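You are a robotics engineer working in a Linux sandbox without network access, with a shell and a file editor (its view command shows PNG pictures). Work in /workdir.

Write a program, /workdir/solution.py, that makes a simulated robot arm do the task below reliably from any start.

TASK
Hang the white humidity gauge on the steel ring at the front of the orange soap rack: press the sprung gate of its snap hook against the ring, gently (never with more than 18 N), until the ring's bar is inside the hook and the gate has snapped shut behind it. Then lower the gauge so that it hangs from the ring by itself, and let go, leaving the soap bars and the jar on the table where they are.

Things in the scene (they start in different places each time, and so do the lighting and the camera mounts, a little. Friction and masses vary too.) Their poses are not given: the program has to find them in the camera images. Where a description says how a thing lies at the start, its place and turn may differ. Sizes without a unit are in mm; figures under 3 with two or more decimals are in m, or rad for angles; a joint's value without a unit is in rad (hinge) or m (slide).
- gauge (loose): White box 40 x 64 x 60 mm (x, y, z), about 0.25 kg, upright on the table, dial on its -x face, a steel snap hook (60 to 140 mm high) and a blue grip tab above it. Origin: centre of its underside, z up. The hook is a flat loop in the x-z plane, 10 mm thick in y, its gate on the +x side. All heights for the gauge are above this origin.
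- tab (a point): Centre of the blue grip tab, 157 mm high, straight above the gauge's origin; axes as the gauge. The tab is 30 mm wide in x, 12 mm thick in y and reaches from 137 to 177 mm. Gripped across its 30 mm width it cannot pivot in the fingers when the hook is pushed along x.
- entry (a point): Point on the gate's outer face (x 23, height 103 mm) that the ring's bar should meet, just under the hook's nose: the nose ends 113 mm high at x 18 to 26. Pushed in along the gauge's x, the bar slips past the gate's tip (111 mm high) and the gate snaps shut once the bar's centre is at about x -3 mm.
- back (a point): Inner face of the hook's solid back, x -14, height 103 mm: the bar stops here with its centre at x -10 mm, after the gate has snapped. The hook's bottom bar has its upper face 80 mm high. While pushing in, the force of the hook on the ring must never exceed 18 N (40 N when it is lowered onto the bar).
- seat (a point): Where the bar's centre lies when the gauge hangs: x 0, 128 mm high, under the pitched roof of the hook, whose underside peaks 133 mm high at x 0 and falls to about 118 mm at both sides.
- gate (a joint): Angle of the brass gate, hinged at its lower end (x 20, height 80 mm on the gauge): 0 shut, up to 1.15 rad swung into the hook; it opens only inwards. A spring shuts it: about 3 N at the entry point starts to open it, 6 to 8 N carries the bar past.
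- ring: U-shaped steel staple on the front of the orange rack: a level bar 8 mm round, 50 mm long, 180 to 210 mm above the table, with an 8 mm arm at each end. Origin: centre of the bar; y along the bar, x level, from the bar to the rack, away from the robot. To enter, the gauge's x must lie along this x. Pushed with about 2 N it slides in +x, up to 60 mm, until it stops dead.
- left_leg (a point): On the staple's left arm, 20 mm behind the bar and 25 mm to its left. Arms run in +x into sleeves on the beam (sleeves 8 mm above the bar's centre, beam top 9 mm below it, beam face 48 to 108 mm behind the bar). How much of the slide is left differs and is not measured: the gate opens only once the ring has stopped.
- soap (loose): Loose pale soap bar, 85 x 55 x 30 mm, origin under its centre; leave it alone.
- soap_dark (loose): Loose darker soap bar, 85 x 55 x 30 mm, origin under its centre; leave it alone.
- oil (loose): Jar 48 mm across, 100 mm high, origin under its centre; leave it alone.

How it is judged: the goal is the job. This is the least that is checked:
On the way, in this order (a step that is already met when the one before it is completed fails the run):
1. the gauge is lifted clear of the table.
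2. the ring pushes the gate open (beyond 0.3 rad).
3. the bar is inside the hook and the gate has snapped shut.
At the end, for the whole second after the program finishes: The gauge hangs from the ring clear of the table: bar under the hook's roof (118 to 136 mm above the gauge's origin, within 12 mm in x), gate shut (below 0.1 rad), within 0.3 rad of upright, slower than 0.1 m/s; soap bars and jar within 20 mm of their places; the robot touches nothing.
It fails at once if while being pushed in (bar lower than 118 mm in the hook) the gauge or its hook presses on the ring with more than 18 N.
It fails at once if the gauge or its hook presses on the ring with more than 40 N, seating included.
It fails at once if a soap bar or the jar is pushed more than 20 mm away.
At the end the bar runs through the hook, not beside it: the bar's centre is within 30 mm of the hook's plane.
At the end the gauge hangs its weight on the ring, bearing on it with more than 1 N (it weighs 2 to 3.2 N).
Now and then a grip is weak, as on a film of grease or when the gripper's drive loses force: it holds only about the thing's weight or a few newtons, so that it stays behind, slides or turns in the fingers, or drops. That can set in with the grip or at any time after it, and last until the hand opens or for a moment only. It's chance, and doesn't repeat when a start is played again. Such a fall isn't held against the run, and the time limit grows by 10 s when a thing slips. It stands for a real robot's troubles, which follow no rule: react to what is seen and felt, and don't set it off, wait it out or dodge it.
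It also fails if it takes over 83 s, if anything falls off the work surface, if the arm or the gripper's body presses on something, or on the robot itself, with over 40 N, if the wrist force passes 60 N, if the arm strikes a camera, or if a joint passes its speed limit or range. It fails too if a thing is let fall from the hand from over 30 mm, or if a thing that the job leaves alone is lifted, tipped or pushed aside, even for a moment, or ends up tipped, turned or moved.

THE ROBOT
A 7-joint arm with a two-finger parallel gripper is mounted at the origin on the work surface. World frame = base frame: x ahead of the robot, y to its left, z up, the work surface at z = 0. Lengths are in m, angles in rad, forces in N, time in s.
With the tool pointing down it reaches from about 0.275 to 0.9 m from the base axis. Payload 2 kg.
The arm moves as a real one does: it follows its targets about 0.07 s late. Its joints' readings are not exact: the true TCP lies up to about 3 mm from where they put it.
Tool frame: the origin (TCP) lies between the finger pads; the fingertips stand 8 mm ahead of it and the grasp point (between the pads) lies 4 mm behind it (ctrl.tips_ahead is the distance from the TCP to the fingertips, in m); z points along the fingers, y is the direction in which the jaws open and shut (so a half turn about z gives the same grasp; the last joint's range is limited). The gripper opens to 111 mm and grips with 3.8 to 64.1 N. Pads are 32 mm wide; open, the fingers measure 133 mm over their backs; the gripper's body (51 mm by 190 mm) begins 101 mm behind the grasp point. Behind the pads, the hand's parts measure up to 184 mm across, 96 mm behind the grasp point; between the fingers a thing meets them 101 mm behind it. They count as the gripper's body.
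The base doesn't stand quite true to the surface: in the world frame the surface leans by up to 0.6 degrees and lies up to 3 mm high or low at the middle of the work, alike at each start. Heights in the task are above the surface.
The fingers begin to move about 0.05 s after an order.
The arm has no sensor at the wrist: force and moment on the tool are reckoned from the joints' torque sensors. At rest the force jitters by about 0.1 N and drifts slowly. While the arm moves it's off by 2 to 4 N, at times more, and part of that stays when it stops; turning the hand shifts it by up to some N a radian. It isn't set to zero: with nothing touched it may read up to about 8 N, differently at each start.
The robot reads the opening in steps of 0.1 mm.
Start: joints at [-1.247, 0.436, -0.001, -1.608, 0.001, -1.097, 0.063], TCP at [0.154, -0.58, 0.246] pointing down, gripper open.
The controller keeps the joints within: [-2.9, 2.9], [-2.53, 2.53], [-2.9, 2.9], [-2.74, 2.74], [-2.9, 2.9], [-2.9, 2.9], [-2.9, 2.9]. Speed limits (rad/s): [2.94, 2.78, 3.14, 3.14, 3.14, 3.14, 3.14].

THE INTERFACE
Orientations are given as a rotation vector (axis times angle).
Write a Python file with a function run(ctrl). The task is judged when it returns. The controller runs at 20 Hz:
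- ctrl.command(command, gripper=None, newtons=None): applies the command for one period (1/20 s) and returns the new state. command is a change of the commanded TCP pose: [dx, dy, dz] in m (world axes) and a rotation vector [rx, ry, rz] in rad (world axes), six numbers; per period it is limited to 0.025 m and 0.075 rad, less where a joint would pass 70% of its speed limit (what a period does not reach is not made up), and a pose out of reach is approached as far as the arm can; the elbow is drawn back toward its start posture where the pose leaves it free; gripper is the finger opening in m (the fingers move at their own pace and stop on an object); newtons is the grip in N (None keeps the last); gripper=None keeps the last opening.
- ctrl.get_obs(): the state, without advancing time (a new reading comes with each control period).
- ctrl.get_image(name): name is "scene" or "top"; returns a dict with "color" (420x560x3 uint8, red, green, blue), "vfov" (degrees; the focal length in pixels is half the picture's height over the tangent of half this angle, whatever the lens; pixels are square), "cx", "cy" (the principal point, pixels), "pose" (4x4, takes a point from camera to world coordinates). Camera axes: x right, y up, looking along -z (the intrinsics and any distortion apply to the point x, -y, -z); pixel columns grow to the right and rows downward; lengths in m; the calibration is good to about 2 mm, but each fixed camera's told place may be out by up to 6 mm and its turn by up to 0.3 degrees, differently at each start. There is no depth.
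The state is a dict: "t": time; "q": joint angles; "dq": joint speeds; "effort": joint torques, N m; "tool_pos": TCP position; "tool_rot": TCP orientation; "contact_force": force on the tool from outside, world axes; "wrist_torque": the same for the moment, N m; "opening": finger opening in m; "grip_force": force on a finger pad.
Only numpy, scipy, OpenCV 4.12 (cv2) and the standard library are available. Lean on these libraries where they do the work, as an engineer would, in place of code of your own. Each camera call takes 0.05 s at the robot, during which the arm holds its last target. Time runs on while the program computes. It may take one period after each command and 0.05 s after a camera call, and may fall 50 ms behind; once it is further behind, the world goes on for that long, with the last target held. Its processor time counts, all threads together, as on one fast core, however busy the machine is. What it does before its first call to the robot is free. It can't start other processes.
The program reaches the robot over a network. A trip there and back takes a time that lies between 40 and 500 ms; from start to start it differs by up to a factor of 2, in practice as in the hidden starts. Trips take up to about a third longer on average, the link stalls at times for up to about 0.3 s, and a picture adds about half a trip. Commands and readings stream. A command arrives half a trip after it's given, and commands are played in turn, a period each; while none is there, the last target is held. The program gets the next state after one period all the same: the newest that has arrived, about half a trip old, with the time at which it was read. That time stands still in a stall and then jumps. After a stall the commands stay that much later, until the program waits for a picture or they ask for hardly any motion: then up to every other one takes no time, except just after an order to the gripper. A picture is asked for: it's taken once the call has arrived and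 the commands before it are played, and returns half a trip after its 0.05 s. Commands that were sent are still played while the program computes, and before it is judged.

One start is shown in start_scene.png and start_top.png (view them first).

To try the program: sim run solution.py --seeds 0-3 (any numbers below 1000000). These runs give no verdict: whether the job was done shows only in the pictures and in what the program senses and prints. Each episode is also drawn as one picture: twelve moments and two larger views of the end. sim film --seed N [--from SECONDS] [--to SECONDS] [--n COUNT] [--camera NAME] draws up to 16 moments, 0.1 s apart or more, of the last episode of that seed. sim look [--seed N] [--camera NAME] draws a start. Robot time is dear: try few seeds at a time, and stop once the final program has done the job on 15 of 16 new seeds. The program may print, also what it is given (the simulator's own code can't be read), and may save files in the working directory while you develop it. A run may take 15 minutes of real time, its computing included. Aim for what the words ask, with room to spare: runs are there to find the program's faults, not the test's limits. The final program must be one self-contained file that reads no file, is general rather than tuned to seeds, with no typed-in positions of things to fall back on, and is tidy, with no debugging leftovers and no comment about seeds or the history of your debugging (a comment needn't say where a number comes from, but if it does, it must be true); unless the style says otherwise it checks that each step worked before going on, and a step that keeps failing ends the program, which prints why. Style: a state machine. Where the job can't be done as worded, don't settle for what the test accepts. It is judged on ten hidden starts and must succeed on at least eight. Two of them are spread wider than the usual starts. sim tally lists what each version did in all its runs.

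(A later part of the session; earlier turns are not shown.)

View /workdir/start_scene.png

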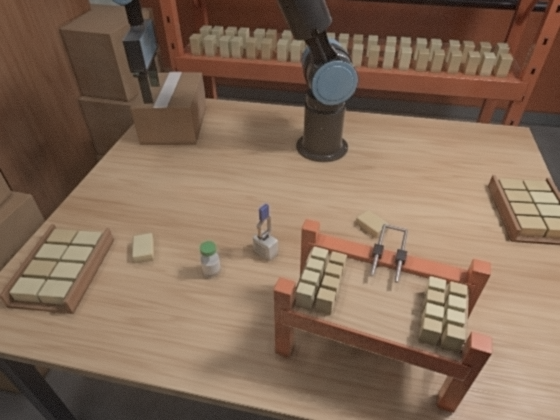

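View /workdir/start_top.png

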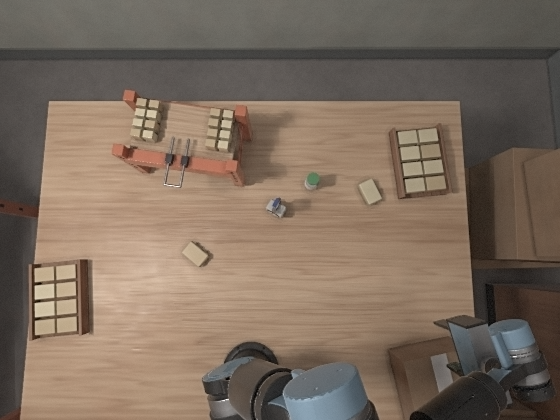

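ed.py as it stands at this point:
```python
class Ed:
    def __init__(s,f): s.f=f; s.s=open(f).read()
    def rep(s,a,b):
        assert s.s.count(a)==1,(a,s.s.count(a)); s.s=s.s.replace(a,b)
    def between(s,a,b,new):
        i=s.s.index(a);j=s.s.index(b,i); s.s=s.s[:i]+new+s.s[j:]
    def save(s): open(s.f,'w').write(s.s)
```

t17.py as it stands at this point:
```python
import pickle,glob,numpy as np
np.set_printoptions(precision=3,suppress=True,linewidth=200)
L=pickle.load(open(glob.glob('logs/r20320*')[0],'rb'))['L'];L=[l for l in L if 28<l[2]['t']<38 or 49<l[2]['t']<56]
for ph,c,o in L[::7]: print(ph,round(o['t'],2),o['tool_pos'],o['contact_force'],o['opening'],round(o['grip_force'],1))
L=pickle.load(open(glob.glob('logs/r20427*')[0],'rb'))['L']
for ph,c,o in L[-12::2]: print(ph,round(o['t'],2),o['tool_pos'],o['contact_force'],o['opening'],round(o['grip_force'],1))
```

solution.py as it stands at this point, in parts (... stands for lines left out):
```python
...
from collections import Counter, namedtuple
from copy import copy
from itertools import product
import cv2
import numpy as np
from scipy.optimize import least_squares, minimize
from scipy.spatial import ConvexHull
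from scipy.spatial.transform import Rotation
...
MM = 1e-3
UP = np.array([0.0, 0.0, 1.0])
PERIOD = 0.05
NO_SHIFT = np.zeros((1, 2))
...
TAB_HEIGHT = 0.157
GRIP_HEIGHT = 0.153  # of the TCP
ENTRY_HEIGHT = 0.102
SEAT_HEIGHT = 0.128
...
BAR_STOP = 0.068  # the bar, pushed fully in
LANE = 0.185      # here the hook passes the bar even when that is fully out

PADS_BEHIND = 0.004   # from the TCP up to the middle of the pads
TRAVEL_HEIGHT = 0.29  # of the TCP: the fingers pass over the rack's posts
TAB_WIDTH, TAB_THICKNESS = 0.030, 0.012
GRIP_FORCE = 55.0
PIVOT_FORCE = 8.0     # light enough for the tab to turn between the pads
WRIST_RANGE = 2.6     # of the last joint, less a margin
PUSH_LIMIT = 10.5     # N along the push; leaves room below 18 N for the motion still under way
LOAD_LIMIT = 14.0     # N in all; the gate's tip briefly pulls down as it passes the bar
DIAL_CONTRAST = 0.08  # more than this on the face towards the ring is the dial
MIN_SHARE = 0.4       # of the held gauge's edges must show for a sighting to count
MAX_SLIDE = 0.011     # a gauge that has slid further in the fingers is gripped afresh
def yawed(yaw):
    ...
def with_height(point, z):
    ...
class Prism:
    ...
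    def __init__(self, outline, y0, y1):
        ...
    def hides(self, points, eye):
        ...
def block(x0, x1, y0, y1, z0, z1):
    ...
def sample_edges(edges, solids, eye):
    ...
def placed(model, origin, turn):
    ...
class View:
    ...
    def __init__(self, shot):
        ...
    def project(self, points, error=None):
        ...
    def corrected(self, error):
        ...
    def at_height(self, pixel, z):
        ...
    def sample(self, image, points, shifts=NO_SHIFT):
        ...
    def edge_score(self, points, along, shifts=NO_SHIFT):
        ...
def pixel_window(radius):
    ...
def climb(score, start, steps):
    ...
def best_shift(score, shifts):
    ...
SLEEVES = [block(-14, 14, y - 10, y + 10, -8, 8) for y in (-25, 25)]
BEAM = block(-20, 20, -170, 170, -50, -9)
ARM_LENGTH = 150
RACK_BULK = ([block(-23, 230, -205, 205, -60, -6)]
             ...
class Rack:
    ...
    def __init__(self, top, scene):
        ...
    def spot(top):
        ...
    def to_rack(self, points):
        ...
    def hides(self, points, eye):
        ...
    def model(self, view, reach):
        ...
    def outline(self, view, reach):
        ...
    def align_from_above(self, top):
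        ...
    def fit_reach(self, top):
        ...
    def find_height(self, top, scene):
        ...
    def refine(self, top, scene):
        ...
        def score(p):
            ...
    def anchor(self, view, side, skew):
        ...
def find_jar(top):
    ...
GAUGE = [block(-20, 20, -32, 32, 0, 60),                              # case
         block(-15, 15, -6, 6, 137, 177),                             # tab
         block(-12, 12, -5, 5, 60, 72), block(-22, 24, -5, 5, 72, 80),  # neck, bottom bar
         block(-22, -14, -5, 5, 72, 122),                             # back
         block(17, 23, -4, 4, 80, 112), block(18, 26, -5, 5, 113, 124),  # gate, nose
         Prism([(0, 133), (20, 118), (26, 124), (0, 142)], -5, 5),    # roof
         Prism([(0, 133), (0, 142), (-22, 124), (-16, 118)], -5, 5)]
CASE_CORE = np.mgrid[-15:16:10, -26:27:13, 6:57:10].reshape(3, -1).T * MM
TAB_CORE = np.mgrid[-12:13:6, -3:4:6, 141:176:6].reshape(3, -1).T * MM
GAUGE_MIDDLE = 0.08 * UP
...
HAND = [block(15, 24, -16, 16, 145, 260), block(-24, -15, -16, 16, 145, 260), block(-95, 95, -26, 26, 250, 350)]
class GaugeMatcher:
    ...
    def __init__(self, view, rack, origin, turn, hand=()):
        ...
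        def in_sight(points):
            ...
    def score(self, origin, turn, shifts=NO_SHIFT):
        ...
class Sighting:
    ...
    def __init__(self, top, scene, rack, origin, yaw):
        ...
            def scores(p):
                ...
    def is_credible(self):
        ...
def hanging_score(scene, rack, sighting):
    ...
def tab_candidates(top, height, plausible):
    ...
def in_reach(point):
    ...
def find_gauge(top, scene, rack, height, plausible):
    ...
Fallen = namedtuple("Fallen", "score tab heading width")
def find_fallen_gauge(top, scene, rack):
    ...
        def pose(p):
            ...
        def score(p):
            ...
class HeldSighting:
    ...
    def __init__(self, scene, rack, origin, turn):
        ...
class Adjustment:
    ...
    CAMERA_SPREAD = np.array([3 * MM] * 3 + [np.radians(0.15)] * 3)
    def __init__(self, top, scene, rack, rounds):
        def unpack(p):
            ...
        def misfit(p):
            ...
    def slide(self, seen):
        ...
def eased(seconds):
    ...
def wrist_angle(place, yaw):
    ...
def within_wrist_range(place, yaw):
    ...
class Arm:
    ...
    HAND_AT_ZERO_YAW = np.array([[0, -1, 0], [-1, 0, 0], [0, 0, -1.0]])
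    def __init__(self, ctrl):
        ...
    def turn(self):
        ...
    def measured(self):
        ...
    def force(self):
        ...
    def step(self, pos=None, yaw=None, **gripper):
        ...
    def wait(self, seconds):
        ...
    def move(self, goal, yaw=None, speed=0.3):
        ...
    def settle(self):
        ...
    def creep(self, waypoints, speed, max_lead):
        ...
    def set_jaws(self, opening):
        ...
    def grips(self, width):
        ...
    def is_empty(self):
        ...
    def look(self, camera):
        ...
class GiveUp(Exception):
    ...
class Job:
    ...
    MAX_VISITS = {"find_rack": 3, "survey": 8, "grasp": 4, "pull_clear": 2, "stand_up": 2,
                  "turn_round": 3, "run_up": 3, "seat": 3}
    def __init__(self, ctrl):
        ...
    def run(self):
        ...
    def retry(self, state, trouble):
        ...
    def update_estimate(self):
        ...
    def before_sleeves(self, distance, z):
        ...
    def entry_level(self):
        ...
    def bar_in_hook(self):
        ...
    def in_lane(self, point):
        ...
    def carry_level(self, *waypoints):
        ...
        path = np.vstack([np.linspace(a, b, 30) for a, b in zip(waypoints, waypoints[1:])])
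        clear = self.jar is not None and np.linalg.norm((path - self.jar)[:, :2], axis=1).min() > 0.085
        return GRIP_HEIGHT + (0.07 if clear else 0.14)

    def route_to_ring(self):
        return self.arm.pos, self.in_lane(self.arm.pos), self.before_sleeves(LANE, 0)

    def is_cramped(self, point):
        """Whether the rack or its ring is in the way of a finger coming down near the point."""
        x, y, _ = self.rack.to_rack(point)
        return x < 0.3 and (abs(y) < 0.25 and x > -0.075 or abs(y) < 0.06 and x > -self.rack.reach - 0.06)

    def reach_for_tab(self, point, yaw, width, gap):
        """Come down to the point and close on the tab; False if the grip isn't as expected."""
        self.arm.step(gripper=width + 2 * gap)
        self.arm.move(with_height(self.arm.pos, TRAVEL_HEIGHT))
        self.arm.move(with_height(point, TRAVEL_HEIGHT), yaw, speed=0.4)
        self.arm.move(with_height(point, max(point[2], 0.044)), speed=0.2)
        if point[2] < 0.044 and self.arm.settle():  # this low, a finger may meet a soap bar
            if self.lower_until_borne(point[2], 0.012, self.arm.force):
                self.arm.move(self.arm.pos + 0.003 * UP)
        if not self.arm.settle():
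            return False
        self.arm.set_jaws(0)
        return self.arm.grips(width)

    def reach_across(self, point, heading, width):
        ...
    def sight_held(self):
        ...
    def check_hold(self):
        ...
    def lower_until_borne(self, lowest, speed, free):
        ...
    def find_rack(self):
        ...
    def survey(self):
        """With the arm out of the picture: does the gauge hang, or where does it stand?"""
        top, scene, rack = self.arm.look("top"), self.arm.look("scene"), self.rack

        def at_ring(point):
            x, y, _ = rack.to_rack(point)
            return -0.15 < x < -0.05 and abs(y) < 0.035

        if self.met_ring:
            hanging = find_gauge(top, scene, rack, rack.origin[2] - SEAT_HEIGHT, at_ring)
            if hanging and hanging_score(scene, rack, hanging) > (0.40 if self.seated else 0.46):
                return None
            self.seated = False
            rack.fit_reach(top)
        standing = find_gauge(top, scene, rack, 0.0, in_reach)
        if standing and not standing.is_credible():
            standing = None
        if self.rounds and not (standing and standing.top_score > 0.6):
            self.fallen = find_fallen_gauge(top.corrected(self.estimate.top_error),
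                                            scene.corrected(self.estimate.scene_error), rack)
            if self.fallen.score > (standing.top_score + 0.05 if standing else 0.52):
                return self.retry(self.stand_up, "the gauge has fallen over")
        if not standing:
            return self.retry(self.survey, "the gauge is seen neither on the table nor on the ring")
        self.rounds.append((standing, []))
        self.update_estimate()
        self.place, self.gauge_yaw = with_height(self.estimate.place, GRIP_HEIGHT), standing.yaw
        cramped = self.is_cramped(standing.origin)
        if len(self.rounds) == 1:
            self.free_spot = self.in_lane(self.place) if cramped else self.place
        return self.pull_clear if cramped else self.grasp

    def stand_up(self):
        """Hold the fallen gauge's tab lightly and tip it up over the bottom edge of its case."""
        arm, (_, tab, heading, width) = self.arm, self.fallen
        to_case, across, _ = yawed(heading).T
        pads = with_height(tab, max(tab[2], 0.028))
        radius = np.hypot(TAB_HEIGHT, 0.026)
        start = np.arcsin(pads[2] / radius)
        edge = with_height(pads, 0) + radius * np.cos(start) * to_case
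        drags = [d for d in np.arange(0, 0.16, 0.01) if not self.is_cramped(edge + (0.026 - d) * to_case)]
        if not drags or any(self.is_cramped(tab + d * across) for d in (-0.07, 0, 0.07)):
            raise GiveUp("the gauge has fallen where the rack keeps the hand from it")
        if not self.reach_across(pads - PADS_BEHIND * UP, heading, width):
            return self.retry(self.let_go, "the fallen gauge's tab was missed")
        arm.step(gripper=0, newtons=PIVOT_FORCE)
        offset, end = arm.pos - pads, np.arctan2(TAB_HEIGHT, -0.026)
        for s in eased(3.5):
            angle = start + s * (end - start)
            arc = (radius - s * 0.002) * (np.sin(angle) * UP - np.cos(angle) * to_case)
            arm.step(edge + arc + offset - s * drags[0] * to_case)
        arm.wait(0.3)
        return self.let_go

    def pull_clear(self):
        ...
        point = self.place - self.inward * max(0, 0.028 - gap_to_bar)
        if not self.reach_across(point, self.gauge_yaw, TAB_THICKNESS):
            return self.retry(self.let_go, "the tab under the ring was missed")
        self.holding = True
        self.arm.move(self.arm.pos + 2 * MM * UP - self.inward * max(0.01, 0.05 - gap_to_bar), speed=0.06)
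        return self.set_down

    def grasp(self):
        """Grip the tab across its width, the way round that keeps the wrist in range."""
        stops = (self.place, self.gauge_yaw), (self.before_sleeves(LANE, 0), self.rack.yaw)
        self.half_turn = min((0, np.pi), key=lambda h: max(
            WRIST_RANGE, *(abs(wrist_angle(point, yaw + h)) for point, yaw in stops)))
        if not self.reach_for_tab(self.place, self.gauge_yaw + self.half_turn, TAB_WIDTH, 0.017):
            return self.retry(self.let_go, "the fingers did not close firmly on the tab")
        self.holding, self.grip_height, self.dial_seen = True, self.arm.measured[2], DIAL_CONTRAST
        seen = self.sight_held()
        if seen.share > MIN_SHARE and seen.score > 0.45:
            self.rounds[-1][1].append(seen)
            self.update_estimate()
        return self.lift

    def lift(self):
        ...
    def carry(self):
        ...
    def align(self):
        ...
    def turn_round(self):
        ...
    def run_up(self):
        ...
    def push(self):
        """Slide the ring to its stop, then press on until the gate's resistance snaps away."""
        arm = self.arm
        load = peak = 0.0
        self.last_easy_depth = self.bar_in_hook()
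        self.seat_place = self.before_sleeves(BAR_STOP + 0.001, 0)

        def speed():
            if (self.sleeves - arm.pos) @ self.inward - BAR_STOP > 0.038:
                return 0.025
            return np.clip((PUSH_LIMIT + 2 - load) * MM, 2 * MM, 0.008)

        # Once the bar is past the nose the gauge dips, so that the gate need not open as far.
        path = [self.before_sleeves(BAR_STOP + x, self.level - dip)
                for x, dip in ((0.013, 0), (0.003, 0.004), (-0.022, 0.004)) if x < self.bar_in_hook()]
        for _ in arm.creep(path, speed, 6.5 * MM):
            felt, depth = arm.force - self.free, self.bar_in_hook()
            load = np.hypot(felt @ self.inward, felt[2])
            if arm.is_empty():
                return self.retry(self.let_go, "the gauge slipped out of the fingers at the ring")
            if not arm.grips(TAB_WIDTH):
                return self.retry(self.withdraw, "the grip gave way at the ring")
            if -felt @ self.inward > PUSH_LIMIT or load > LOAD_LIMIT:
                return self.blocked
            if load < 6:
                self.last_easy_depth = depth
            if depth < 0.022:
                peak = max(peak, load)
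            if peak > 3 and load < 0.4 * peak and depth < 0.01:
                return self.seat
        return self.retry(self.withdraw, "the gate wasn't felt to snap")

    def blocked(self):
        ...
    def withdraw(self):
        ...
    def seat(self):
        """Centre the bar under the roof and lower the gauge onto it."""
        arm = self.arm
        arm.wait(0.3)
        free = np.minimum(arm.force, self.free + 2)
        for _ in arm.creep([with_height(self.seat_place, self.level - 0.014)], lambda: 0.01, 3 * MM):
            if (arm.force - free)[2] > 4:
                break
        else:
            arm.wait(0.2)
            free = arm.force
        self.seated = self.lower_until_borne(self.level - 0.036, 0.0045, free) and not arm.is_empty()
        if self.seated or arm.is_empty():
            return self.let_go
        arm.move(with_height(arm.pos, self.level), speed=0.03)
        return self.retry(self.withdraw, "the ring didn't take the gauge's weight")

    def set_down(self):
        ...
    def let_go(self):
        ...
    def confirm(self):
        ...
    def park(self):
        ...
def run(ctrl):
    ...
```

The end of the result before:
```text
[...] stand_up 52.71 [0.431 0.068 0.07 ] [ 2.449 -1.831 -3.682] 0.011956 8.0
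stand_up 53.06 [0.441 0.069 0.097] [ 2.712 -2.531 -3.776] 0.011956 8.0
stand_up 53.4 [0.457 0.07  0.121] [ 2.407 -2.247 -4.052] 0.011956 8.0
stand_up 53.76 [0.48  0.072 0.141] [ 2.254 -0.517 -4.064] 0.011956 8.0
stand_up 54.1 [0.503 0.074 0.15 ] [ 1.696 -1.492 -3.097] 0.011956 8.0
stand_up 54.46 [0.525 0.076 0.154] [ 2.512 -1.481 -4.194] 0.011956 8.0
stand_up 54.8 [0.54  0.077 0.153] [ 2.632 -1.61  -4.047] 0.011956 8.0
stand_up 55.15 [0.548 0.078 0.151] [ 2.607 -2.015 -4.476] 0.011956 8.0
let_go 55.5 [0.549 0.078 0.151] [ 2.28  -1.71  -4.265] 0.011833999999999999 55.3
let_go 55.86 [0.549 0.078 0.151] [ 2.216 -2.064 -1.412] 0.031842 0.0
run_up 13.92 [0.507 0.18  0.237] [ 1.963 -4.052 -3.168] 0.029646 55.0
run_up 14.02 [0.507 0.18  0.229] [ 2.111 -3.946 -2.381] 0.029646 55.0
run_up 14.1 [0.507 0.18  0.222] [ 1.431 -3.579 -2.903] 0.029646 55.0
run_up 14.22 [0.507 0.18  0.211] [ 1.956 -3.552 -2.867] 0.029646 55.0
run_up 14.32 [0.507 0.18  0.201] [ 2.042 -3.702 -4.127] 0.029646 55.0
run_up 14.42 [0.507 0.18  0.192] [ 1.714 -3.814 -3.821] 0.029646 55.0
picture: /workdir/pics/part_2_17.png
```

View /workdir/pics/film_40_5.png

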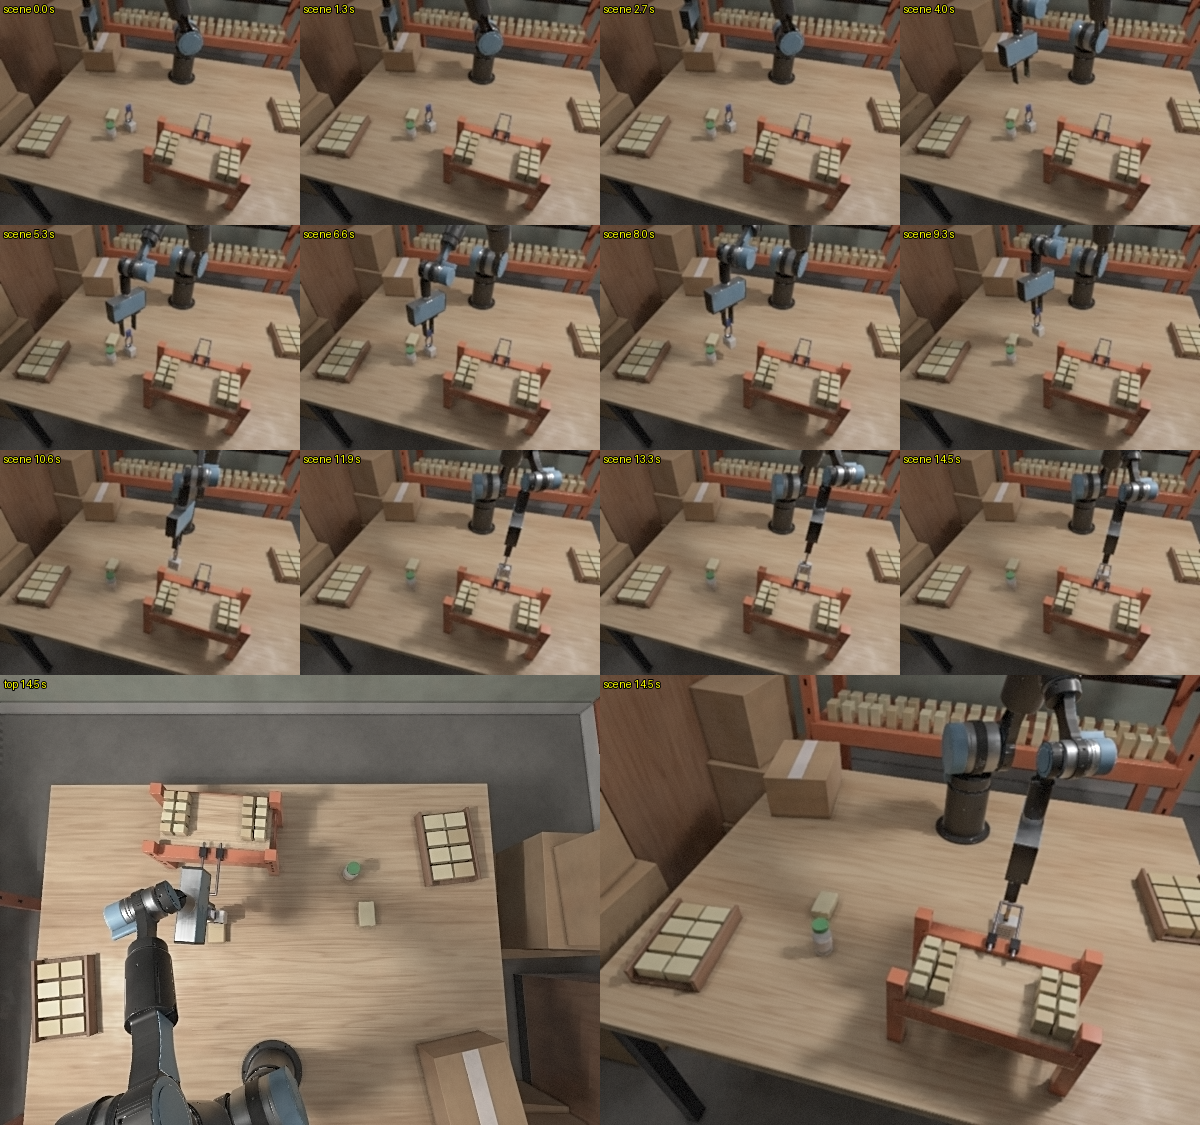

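```bash
cd /workdir; python3 - <<'E'
from ed import Ed
e=Ed('solution.py')
e.rep("PIVOT_FORCE = 8.0 ","PIVOT_FORCE = 4.0 ")
e.rep("""            arc = (radius - s * 0.002) * (""","""            press = np.interp(angle, (0.8, 1.25), (0, 0.007))  # the table must grip the edge by then
            arc = (radius - press) * (""")
e.rep("edge + (0.026 - d) * to_case","edge + (0.05 - d) * to_case")
e.save()
E
(cat solution.py wrap.py faults.py; echo "FAULT=CASES['a']") > dev_a.py; sim run dev_a.py --seeds 3,17 | grep -v "held\|gauge h="; (cat solution.py wrap.py faults.py; echo "FAULT=CASES['g']") > dev_g.py; sim run dev_g.py --seeds 19 | grep -v "held\|gauge h="
cat > scen2.py <<'E'

_el=Job.entry_level
Job.entry_level=lambda s:_el(s)+OFF
E
(cat solution.py wrap.py scen2.py; echo "OFF=-.011") > dev_h.py;(cat solution.py wrap.py scen2.py; echo "OFF=.009") > dev_l.py; sim run dev_h.py --seeds 14| grep -v "held\|gauge h="; sim run dev_l.py --seeds 16| grep -v "held\|gauge h="
```

```text
seed 3: ran (43.3 s, 2.96 s of it while the program computed)
  peaks (forces smoothed over 0.04 s; joint_speed as a share of its limit): {'wrist_N': 7.51, 'joint_speed': 0.35}
  printed:
      FAULT drop push 15.9
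    16.1 s: the grip gave way at the ring; next: withdraw.
    16.6 s: the gauge slipped out of the fingers at the ring; next: let_go.
      hanging score 0.18
      Fallen(score=np.float64(0.7175678834503642), tab=array([0.53345058, 0.33782981, 0.03414063]), heading=np.float64(-1.0230422364296676), width=0.03)
    20.7 s: the gauge has fallen over; next: stand_up.
      hanging score 0.27
    Giving up at pull_clear: the gauge stands too far under the ring to be gripped.
      logs/r20720_697_72.pkl rack [0.6966 0.0738 0.2037] yaw -0.27 score 0.53 jar [ 0.71 -0.28  0.1 ]
      find_rack@0.0 survey@0.0 grasp@0.0 lift@6.8 carry@8.6 align@11.0 run_up@12.4 push@13.1 withdraw@16.1 let_go@16.6 park@17.9 survey@20.7 stand_up@20.7 let_go@35.8 park@37.8 survey@40.8 pull_clear@40.8
seed 17: ran (63.29 s, 4.58 s of it while the program computed)
  peaks (forces smoothed over 0.04 s; joint_speed as a share of its limit): {'wrist_N': 8.2, 'joint_speed': 0.37}
  printed:
      FAULT drop push 16.8
    17.0 s: the grip gave way at the ring; next: withdraw.
    17.5 s: the gauge slipped out of the fingers at the ring; next: let_go.
      Fallen(score=np.float64(0.6461961130544831), tab=array([0.36513111, 0.05869218, 0.02361342]), heading=np.float64(0.0981766029031399), width=0.012)
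    21.6 s: the gauge has fallen over; next: stand_up.
      Fallen(score=np.float64(0.6485706556059847), tab=array([0.41373658, 0.06457447, 0.02134664]), heading=np.float64(0.09212791342557965), width=0.012)
    40.4 s: the gauge has fallen over; next: stand_up.
      Fallen(score=np.float64(0.6393409372309279), tab=array([0.42032294, 0.06646777, 0.02829217]), heading=np.float64(0.08906699620300382), width=0.012)
    60.0 s: the gauge has fallen over; next: stand_up.
    Giving up at stand_up: the gauge has fallen over, time and again.
      logs/r20758_687_79.pkl rack [0.6916 0.0768 0.1955] yaw -0.01 score 0.46 jar [ 0.64 -0.23  0.1 ]
      find_rack@0.0 survey@0.0 grasp@0.0 lift@5.9 carry@7.5 align@11.7 run_up@13.1 push@13.7 withdraw@17.0 let_go@17.5 park@18.9 survey@21.6 stand_up@21.6 let_go@35.8 park@37.9 survey@40.4 stand_up@40.4 let_go@55.3 park@57.5 survey@60.0
seed 3 drawn, picture: /workdir/pics/film_43_3.png
seed 17 drawn, picture: /workdir/pics/film_43_17.png
2 run
seed 19: ran (73.56 s, 1.26 s of it while the program computed)
  peaks (forces smoothed over 0.04 s; joint_speed as a share of its limit): {'wrist_N': 11.92, 'joint_speed': 0.36}
  printed:
      FAULT weak push 22.8
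    22.9 s: the grip gave way at the ring; next: withdraw.
      seat from bar_x -0.0
      first touch err 3.6
    The gauge hangs on the ring.
      logs/r20929_666_186.pkl rack [0.6641 0.1877 0.1866] yaw -0.21 score 0.50 jar [ 0.72 -0.21  0.1 ]
      find_rack@0.0 survey@0.0 grasp@0.0 lift@7.5 carry@9.0 align@13.3 run_up@15.1 push@15.9 withdraw@22.9 set_down@29.7 let_go@38.5 park@40.3 survey@42.3 grasp@42.3 lift@48.1 carry@49.7 align@53.9 run_up@55.8 push@56.5 seat@65.2 let_go@69.1 confirm@70.3
seed 19 drawn, picture: /workdir/pics/film_44_19.png
1 run
seed 14: ran (33.17 s, 0.69 s of it while the program computed)
  peaks (forces smoothed over 0.04 s; joint_speed as a share of its limit): {'wrist_N': 12.55, 'joint_speed': 0.33}
  printed:
    18.2 s: the bar met the hook's nose; next: push.
    21.1 s: the bar met the hook's nose; next: push.
      seat from bar_x 1.6
      first touch err 13.2
    The gauge hangs on the ring.
      logs/r21023_588_191.pkl rack [0.588  0.1905 0.1999] yaw 0.64 score 0.50 jar [ 0.7  -0.26  0.1 ]
      find_rack@0.0 survey@0.0 grasp@0.0 lift@6.2 carry@7.6 align@10.3 run_up@11.9 push@12.5 blocked@17.3 push@18.2 blocked@20.2 push@21.1 seat@25.2 let_go@28.9 confirm@30.1
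seed 14 drawn, picture: /workdir/pics/film_45_14.png
1 run
seed 16: ran (55.43 s, 0.76 s of it while the program computed)
  peaks (forces smoothed over 0.04 s; joint_speed as a share of its limit): {'wrist_N': 18.97, 'joint_speed': 0.45}
  printed:
      seat from bar_x -5.7
    37.4 s: the ring didn't take the gauge's weight; next: withdraw.
      seat from bar_x 74.8
      first touch err -9.4
    The gauge hangs on the ring.
      logs/r21133_674_110.pkl rack [0.6757 0.1129 0.1842] yaw -0.03 score 0.47 jar [ 0.69 -0.26  0.1 ]
      find_rack@0.0 survey@0.0 grasp@0.0 lift@6.4 carry@7.9 align@11.6 run_up@13.2 push@13.8 blocked@28.7 seat@28.7 withdraw@37.4 seat@42.5 let_go@51.0 confirm@52.3
seed 16 drawn, picture: /workdir/pics/film_46_16.png
1 run
```

```bash
cd /workdir; python3 plot.py logs/r21133* logs/r20758* >/dev/null; sim film --seed 17 --from 32.4 --to 37.5 --n 12 --camera scene; sim film --seed 3 --from 33 --to 41 --n 4 --camera top
```

View /workdir/pics/p.png

```text
picture: /workdir/pics/part_3_17.png
picture: /workdir/pics/part_4_3.png
```

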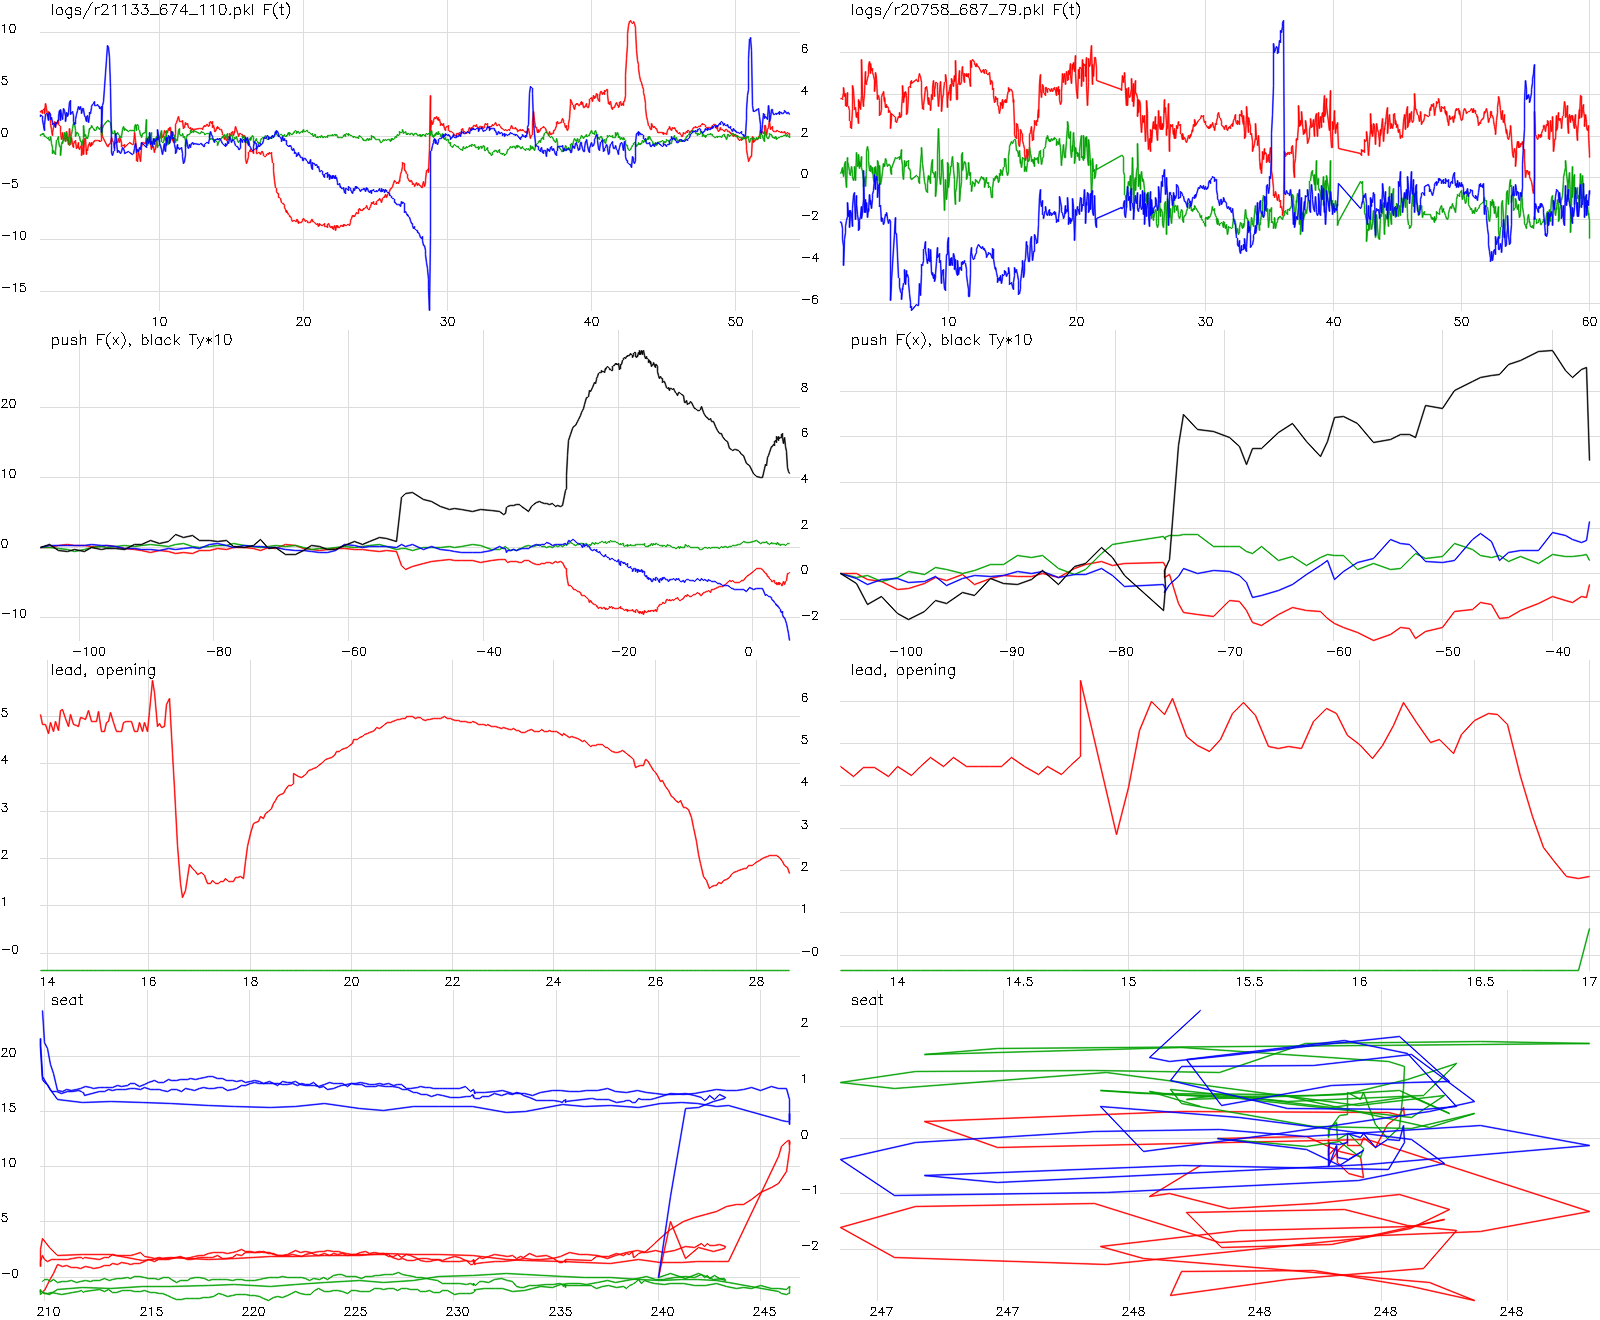

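View /workdir/pics/part_3_17.png

View /workdir/pics/part_4_3.png

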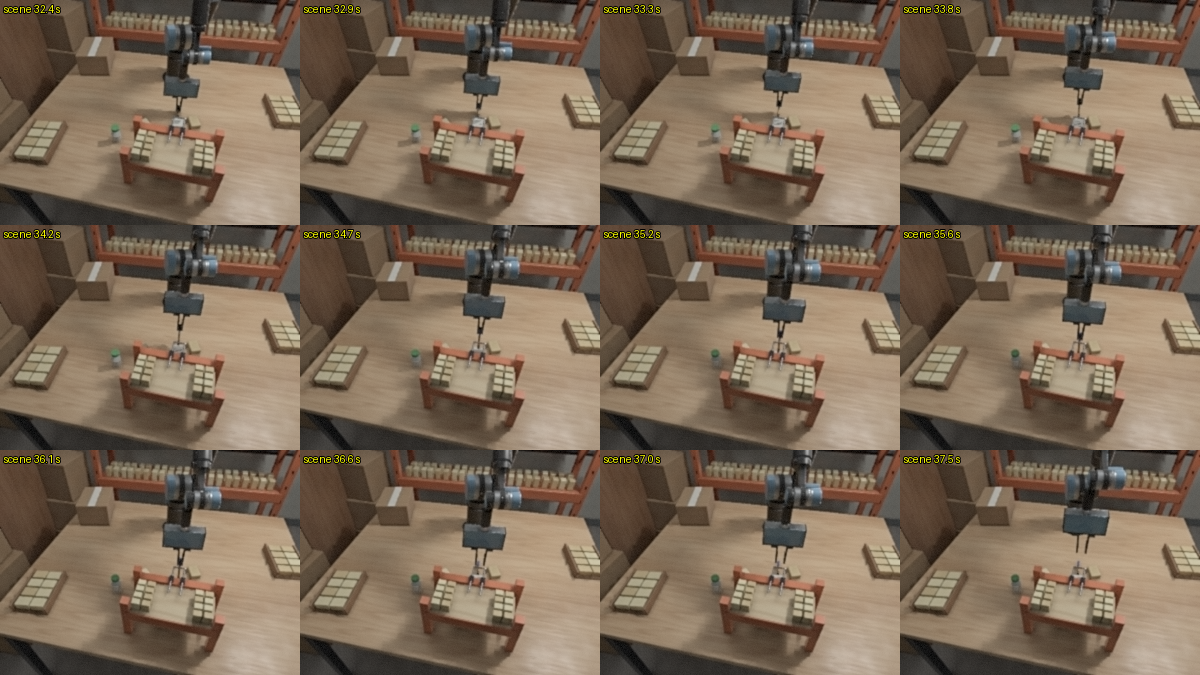

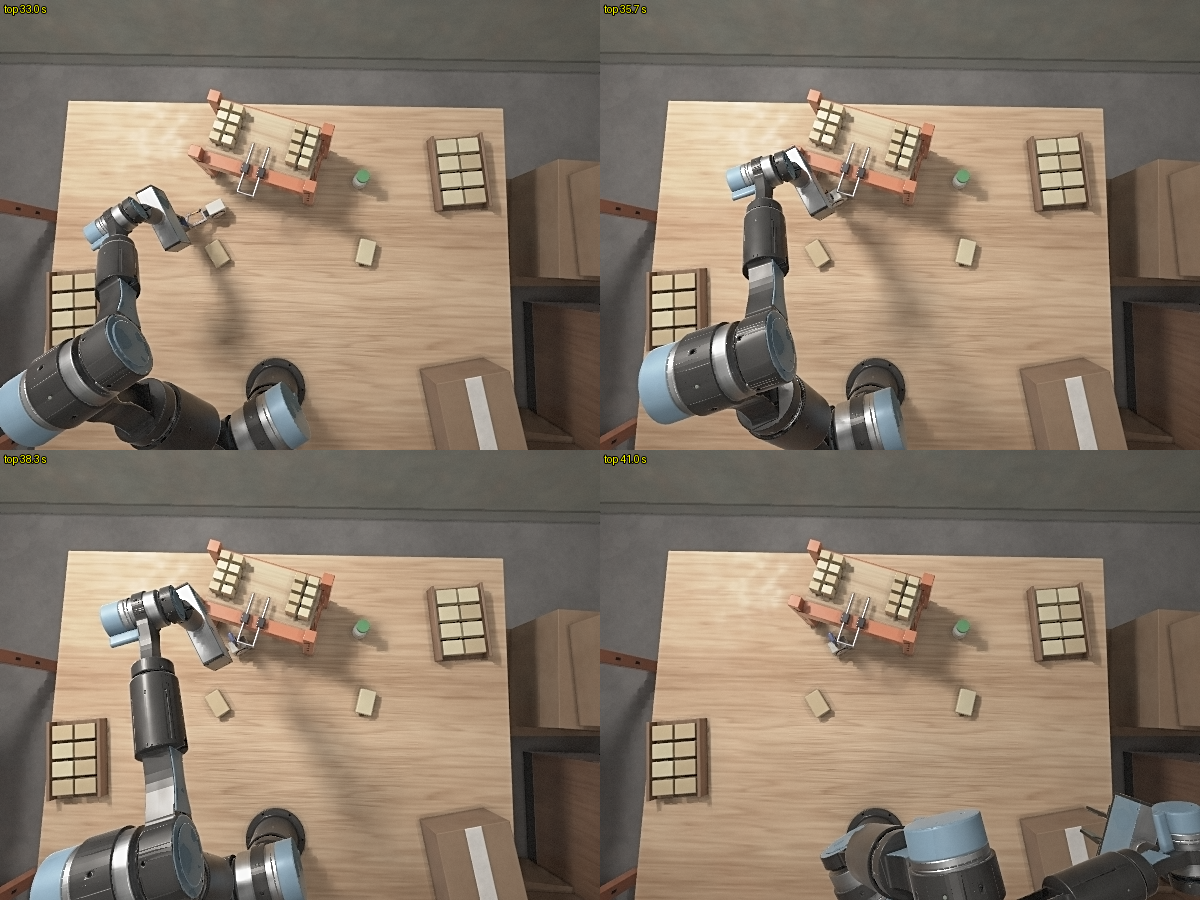

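```bash
cd /workdir; python3 - <<'E'
from ed import Ed
e=Ed('solution.py')
e.between("    def is_cramped","    def reach_for_tab",'''    def has_room(self, point, yaw, half_length, half_width):
        """Whether a rectangle at the point, its length along yaw, keeps clear of rack and ring."""
        grid = np.mgrid[-1:1:9j, -1:1:9j, 0:1].reshape(3, -1).T * (half_length, half_width, 0)
        x, y, _ = self.rack.to_rack(point + grid @ yawed(yaw).T).T
        on_rack = (np.abs(y) < 0.215) & (x > -0.026)
        on_ring = (np.abs(y) < 0.035) & (x > -self.rack.reach - 0.01)
        return not np.any((on_rack | on_ring) & (x < 0.24))

''')
e.rep("cramped = self.is_cramped(standing.origin)","cramped = not self.has_room(standing.origin, standing.yaw, 0.043, 0.016)")
e.between('        """Hold the fallen','    def grasp(self)','''        """Hold the fallen gauge's tab lightly, tip it up until it hangs, and stand it down."""
        arm, (_, tab, heading, width) = self.arm, self.fallen
        to_case = yawed(heading)[:, 0]
        pads = with_height(tab, max(tab[2], 0.028))
        radius = TAB_HEIGHT + 0.002
        start = np.arcsin(pads[2] / radius)
        edge = with_height(pads, 0) + radius * np.cos(start) * to_case  # it tips over this edge of its case
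        drags = [d for d in np.arange(0, 0.16, 0.01) if self.has_room(edge - d * to_case, heading, 0.07, 0.05)]
        if not drags or not self.has_room(tab, heading, 0.04, 0.1):
            raise GiveUp("the gauge has fallen where the rack keeps the hand from it")
        if not self.reach_across(pads - PADS_BEHIND * UP, heading, width):
            return self.retry(self.let_go, "the fallen gauge's tab was missed")
        arm.step(gripper=0, newtons=PIVOT_FORCE)
        offset = arm.pos - pads
        for s in eased(3.0):
            angle = start + s * (np.pi / 2 - start)
            arc = radius * (np.sin(angle) * UP - np.cos(angle) * to_case)
            arm.step(edge + arc + offset + s * (0.014 * UP - drags[0] * to_case))
        arm.wait(0.5)
        if not arm.is_empty():
            self.lower_until_borne(arm.pos[2] - 0.03, 0.012, arm.force)
        return self.let_go

    def pull_clear(self):
        """The ring is in a finger's way: take the tab by its flat sides and move the gauge out."""
        along = yawed(self.gauge_yaw)[:, 0]
        offsets = [d * along for d in sorted(np.arange(-0.018, 0.019, 0.003), key=abs)
                   if self.has_room(self.rounds[-1][0].origin + d * along, self.gauge_yaw, 0.016, 0.028)]
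        if not offsets:
            raise GiveUp("the gauge stands too far under the ring to be gripped")
        if not self.reach_across(self.place + offsets[0], self.gauge_yaw, TAB_THICKNESS):
            return self.retry(self.let_go, "the tab under the ring was missed")
        self.holding = True
        self.arm.move(self.arm.pos + 2 * MM * UP - 0.03 * self.inward, speed=0.06)
        return self.set_down

''')
e.rep("""            if load < 6:
                self.last_easy_depth = depth
""","""            if load < 6:
                self.last_easy_depth = depth
            gate_is_heavy = load > 8.5 and (depth < 0.012 or self.last_easy_depth - depth > 0.003)
            if gate_is_heavy and self.level > lowest:  # bring the bar nearer to the gate's tip
                self.level -= 0.4 * MM
                path[:, 2] -= 0.4 * MM
                arm.step(arm.pos - 0.4 * MM * UP)
""")
e.rep("""        path = [self.before_sleeves(BAR_STOP + x, self.level - dip)
                for x, dip in ((0.013, 0), (0.003, 0.004), (-0.022, 0.004)) if x < self.bar_in_hook()]
""","""        path = np.array([self.before_sleeves(BAR_STOP + x, self.level - dip)
                         for x, dip in ((0.013, 0), (0.003, 0.004), (-0.022, 0.004)) if x < self.bar_in_hook()])
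        lowest = self.level - 0.008
""")
e.rep("self.level - 0.036","self.level - 0.037")
e.save()
E
(cat solution.py wrap.py faults.py; echo "FAULT=CASES['a']") > dev_a.py; sim run dev_a.py --seeds 3,17 | grep -v "held\|gauge h="
(cat solution.py wrap.py scen2.py; echo "OFF=.009") > dev_l.py; sim run dev_l.py --seeds 16| grep -v "held\|gauge h="
```

```text
seed 3: stopped at 93.01 s: out of time (93.01 s, 4.41 s of it while the program computed)
  peaks (forces smoothed over 0.04 s; joint_speed as a share of its limit): {'wrist_N': 11.0, 'joint_speed': 0.45}
  printed:
      FAULT drop push 15.8
    16.0 s: the grip gave way at the ring; next: withdraw.
    16.5 s: the gauge slipped out of the fingers at the ring; next: let_go.
      hanging score 0.25
      Fallen(score=np.float64(0.6767217807233845), tab=array([0.54983366, 0.3604253 , 0.03485787]), heading=np.float64(-1.041612055138542), width=0.012)
    20.5 s: the gauge has fallen over; next: stand_up.
      hanging score 0.18
      Fallen(score=np.float64(0.6785790924881545), tab=array([0.54843514, 0.35909674, 0.03442771]), heading=np.float64(-1.0440864614639973), width=0.012)
    40.1 s: the gauge has fallen over; next: stand_up.
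      hanging score 0.18
    72.8 s: the dial faces the ring; next: turn_round.
      seat from bar_x 3.5
      first touch err 3.2
      logs/r21494_697_72.pkl rack [0.6975 0.0781 0.1997] yaw -0.27 score 0.53 jar [ 0.71 -0.28  0.1 ]
      find_rack@0.0 survey@0.0 grasp@0.0 lift@6.9 carry@8.6 align@11.0 run_up@12.4 push@13.0 withdraw@16.0 let_go@16.5 park@17.8 survey@20.5 stand_up@20.5 let_go@35.1 park@36.9 survey@40.1 stand_up@40.1 let_go@55.5 park@57.3 survey@60.5 grasp@60.5 lift@68.0 carry@69.5 align@71.7 turn_round@72.8 align@76.5 run_up@77.6 push@78.3 seat@85.8 let_go@90.0 confirm@91.3
seed 17: ran (66.88 s, 2.5 s of it while the program computed)
  peaks (forces smoothed over 0.04 s; joint_speed as a share of its limit): {'wrist_N': 10.86, 'joint_speed': 0.59}
  printed:
      FAULT drop push 16.8
    17.1 s: the grip gave way at the ring; next: withdraw.
    17.6 s: the gauge slipped out of the fingers at the ring; next: let_go.
      Fallen(score=np.float64(0.6360055223318833), tab=array([0.36546939, 0.06127414, 0.02475431]), heading=np.float64(0.07934262832089732), width=0.012)
    21.6 s: the gauge has fallen over; next: stand_up.
      seat from bar_x 2.7
      first touch err 6.8
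    The gauge hangs on the ring.
      logs/r21406_687_79.pkl rack [0.6894 0.0755 0.1908] yaw -0.01 score 0.46 jar [ 0.64 -0.23  0.1 ]
      find_rack@0.0 survey@0.0 grasp@0.0 lift@5.8 carry@7.6 align@11.8 run_up@13.2 push@13.8 withdraw@17.1 let_go@17.6 park@19.0 survey@21.6 stand_up@21.6 let_go@36.8 park@38.8 survey@41.3 grasp@41.3 lift@48.0 carry@49.5 align@50.5 run_up@51.8 push@52.4 seat@59.5 let_go@62.6 confirm@63.8
seed 3 drawn, picture: /workdir/pics/film_48_3.png
seed 17 drawn, picture: /workdir/pics/film_48_17.png
2 run
seed 16: ran (34.85 s, 0.82 s of it while the program computed)
  peaks (forces smoothed over 0.04 s; joint_speed as a share of its limit): {'wrist_N': 11.54, 'joint_speed': 0.45}
  printed:
      seat from bar_x -6.2
      first touch err -8.4
    The gauge hangs on the ring.
      logs/r21576_674_110.pkl rack [0.6756 0.1128 0.1842] yaw -0.03 score 0.47 jar [ 0.69 -0.26  0.1 ]
      find_rack@0.0 survey@0.0 grasp@0.0 lift@6.4 carry@7.9 align@11.7 run_up@13.2 push@13.8 seat@25.1 let_go@30.5 confirm@31.8
seed 16 drawn, picture: /workdir/pics/film_49_16.png
1 run
```

```bash
cd /workdir; cat > t17.py <<'E'
import pickle,glob,numpy as np
np.set_printoptions(precision=3,suppress=True,linewidth=200)
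L=pickle.load(open(glob.glob('logs/r21494*')[0],'rb'))['L'];L=[l for l in L if 30.5<l[2]['t']<35 or 50<l[2]['t']<56]
for ph,c,o in L[::4]: print(ph,round(o['t'],2),o['tool_pos'],o['contact_force'],round(o['opening'],4),round(o['grip_force'],1))
E
python3 t17.py
```

```text
stand_up 30.52 [0.55  0.36  0.036] [ 0.142 -2.226  0.76 ] 0.036 0.0
stand_up 30.73 [0.55  0.36  0.033] [ 0.268 -2.144  1.072] 0.036 0.0
stand_up 30.89 [0.55  0.36  0.031] [ 0.025 -2.093  1.223] 0.036 0.0
stand_up 31.12 [0.55  0.36  0.031] [ 0.044 -2.073  1.057] 0.036 0.0
stand_up 31.32 [0.55  0.36  0.031] [ 0.11  -2.216  1.1  ] 0.0159 0.0
stand_up 31.52 [0.55  0.36  0.031] [-0.259 -1.945  1.474] 0.0118 54.9
stand_up 31.73 [0.55  0.36  0.031] [ 0.121 -2.093  1.007] 0.012 4.0
stand_up 31.92 [0.55  0.36  0.032] [ 0.554 -1.632 -0.807] 0.012 4.0
stand_up 32.13 [0.55  0.359 0.041] [ 0.058 -2.284 -0.905] 0.012 4.0
stand_up 32.33 [0.552 0.357 0.053] [-1.253 -2.33  -1.163] 0.0104 1.4
stand_up 32.52 [0.555 0.352 0.068] [-1.435 -2.854 -0.682] 0.0005 0.0
stand_up 32.73 [0.559 0.345 0.085] [-0.73  -1.966  0.292] 0.0005 0.0
stand_up 32.93 [0.564 0.335 0.102] [ 0.432 -2.111  0.356] 0.0005 0.0
stand_up 33.12 [0.571 0.325 0.118] [-0.722 -0.853  1.12 ] 0.0005 0.0
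stand_up 33.33 [0.578 0.311 0.133] [ 0.375 -1.925 -0.102] 0.0005 0.0
stand_up 33.52 [0.587 0.297 0.145] [-0.306 -2.474 -0.688] 0.0005 0.0
stand_up 33.73 [0.596 0.282 0.155] [-0.515 -1.143 -0.801] 0.0005 0.0
stand_up 33.92 [0.603 0.269 0.161] [-0.146 -1.542 -0.511] 0.0005 0.0
stand_up 34.12 [0.611 0.256 0.166] [ 0.099 -1.945  0.016] 0.0005 0.0
stand_up 34.33 [0.617 0.245 0.168] [ 0.575 -1.283  0.105] 0.0005 0.0
stand_up 34.53 [0.621 0.238 0.17 ] [ 0.561 -1.068 -0.221] 0.0005 0.0
stand_up 34.73 [0.623 0.235 0.17 ] [ 0.431 -1.587 -0.521] 0.0005 0.0
stand_up 34.93 [0.623 0.235 0.169] [ 0.55 -1.42 -0.34] 0.0005 0.0
stand_up 50.12 [0.548 0.359 0.031] [ 0.319 -2.711  1.095] 0.036 0.0
stand_up 50.33 [0.549 0.359 0.031] [-0.665 -2.293  1.025] 0.0118 36.2
stand_up 50.52 [0.549 0.359 0.031] [ 0.206 -2.371  1.735] 0.0118 54.9
stand_up 50.73 [0.549 0.359 0.031] [ 0.513 -2.29   0.956] 0.012 4.0
stand_up 50.92 [0.548 0.358 0.032] [ 0.324 -2.216 -1.341] 0.012 4.0
stand_up 51.12 [0.549 0.357 0.041] [ 0.284 -2.606 -0.471] 0.012 4.0
stand_up 51.33 [0.551 0.355 0.054] [ 0.17  -2.112 -1.779] 0.012 4.0
stand_up 51.53 [0.554 0.35  0.069] [-0.477 -2.    -2.19 ] 0.012 4.0
stand_up 51.73 [0.558 0.343 0.086] [-0.745 -2.658 -2.069] 0.012 4.0
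stand_up 51.93 [0.563 0.334 0.103] [-0.266 -2.605 -1.941] 0.012 4.0
stand_up 52.12 [0.569 0.323 0.119] [-0.153 -1.695 -1.701] 0.012 4.0
stand_up 52.33 [0.577 0.31  0.133] [-0.094 -1.286 -2.537] 0.012 4.0
stand_up 52.52 [0.586 0.295 0.146] [-0.43  -1.135 -1.223] 0.012 4.0
stand_up 52.73 [0.594 0.28  0.155] [-0.81  -2.539 -1.986] 0.012 4.0
stand_up 52.92 [0.602 0.266 0.162] [-0.442 -1.781 -1.895] 0.012 4.0
stand_up 53.12 [0.61  0.254 0.166] [-0.456 -2.312 -2.706] 0.012 4.0
stand_up 53.33 [0.616 0.243 0.168] [-0.314 -1.283 -1.725] 0.012 4.0
stand_up 53.52 [0.62  0.237 0.17 ] [-0.433 -2.027 -3.202] 0.012 4.0
stand_up 53.72 [0.621 0.234 0.17 ] [-0.572 -2.155 -2.498] 0.012 4.0
stand_up 53.92 [0.621 0.233 0.169] [-0.683 -1.993 -2.612] 0.012 4.0
stand_up 54.13 [0.622 0.233 0.169] [-0.686 -2.257 -2.226] 0.012 4.0
stand_up 54.33 [0.621 0.233 0.169] [-0.631 -2.269 -1.837] 0.012 4.0
stand_up 54.53 [0.622 0.234 0.167] [-0.464 -2.479 -1.857] 0.012 4.0
stand_up 54.73 [0.622 0.234 0.165] [-0.305 -2.351 -1.141] 0.012 4.0
stand_up 54.92 [0.621 0.233 0.162] [-0.704 -2.822 -1.552] 0.012 4.0
stand_up 55.12 [0.621 0.233 0.16 ] [-0.558 -2.589 -1.755] 0.012 4.0
stand_up 55.33 [0.621 0.233 0.157] [-0.962 -2.804  1.998] 0.012 4.0
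let_go 55.53 [0.622 0.233 0.156] [-2.151 -3.726  8.14 ] 0.0121 4.0
let_go 55.73 [0.622 0.233 0.156] [-0.75  -2.573  1.492] 0.0216 0.0
let_go 55.93 [0.621 0.233 0.156] [-1.029 -2.788  0.996] 0.032 0.0
```

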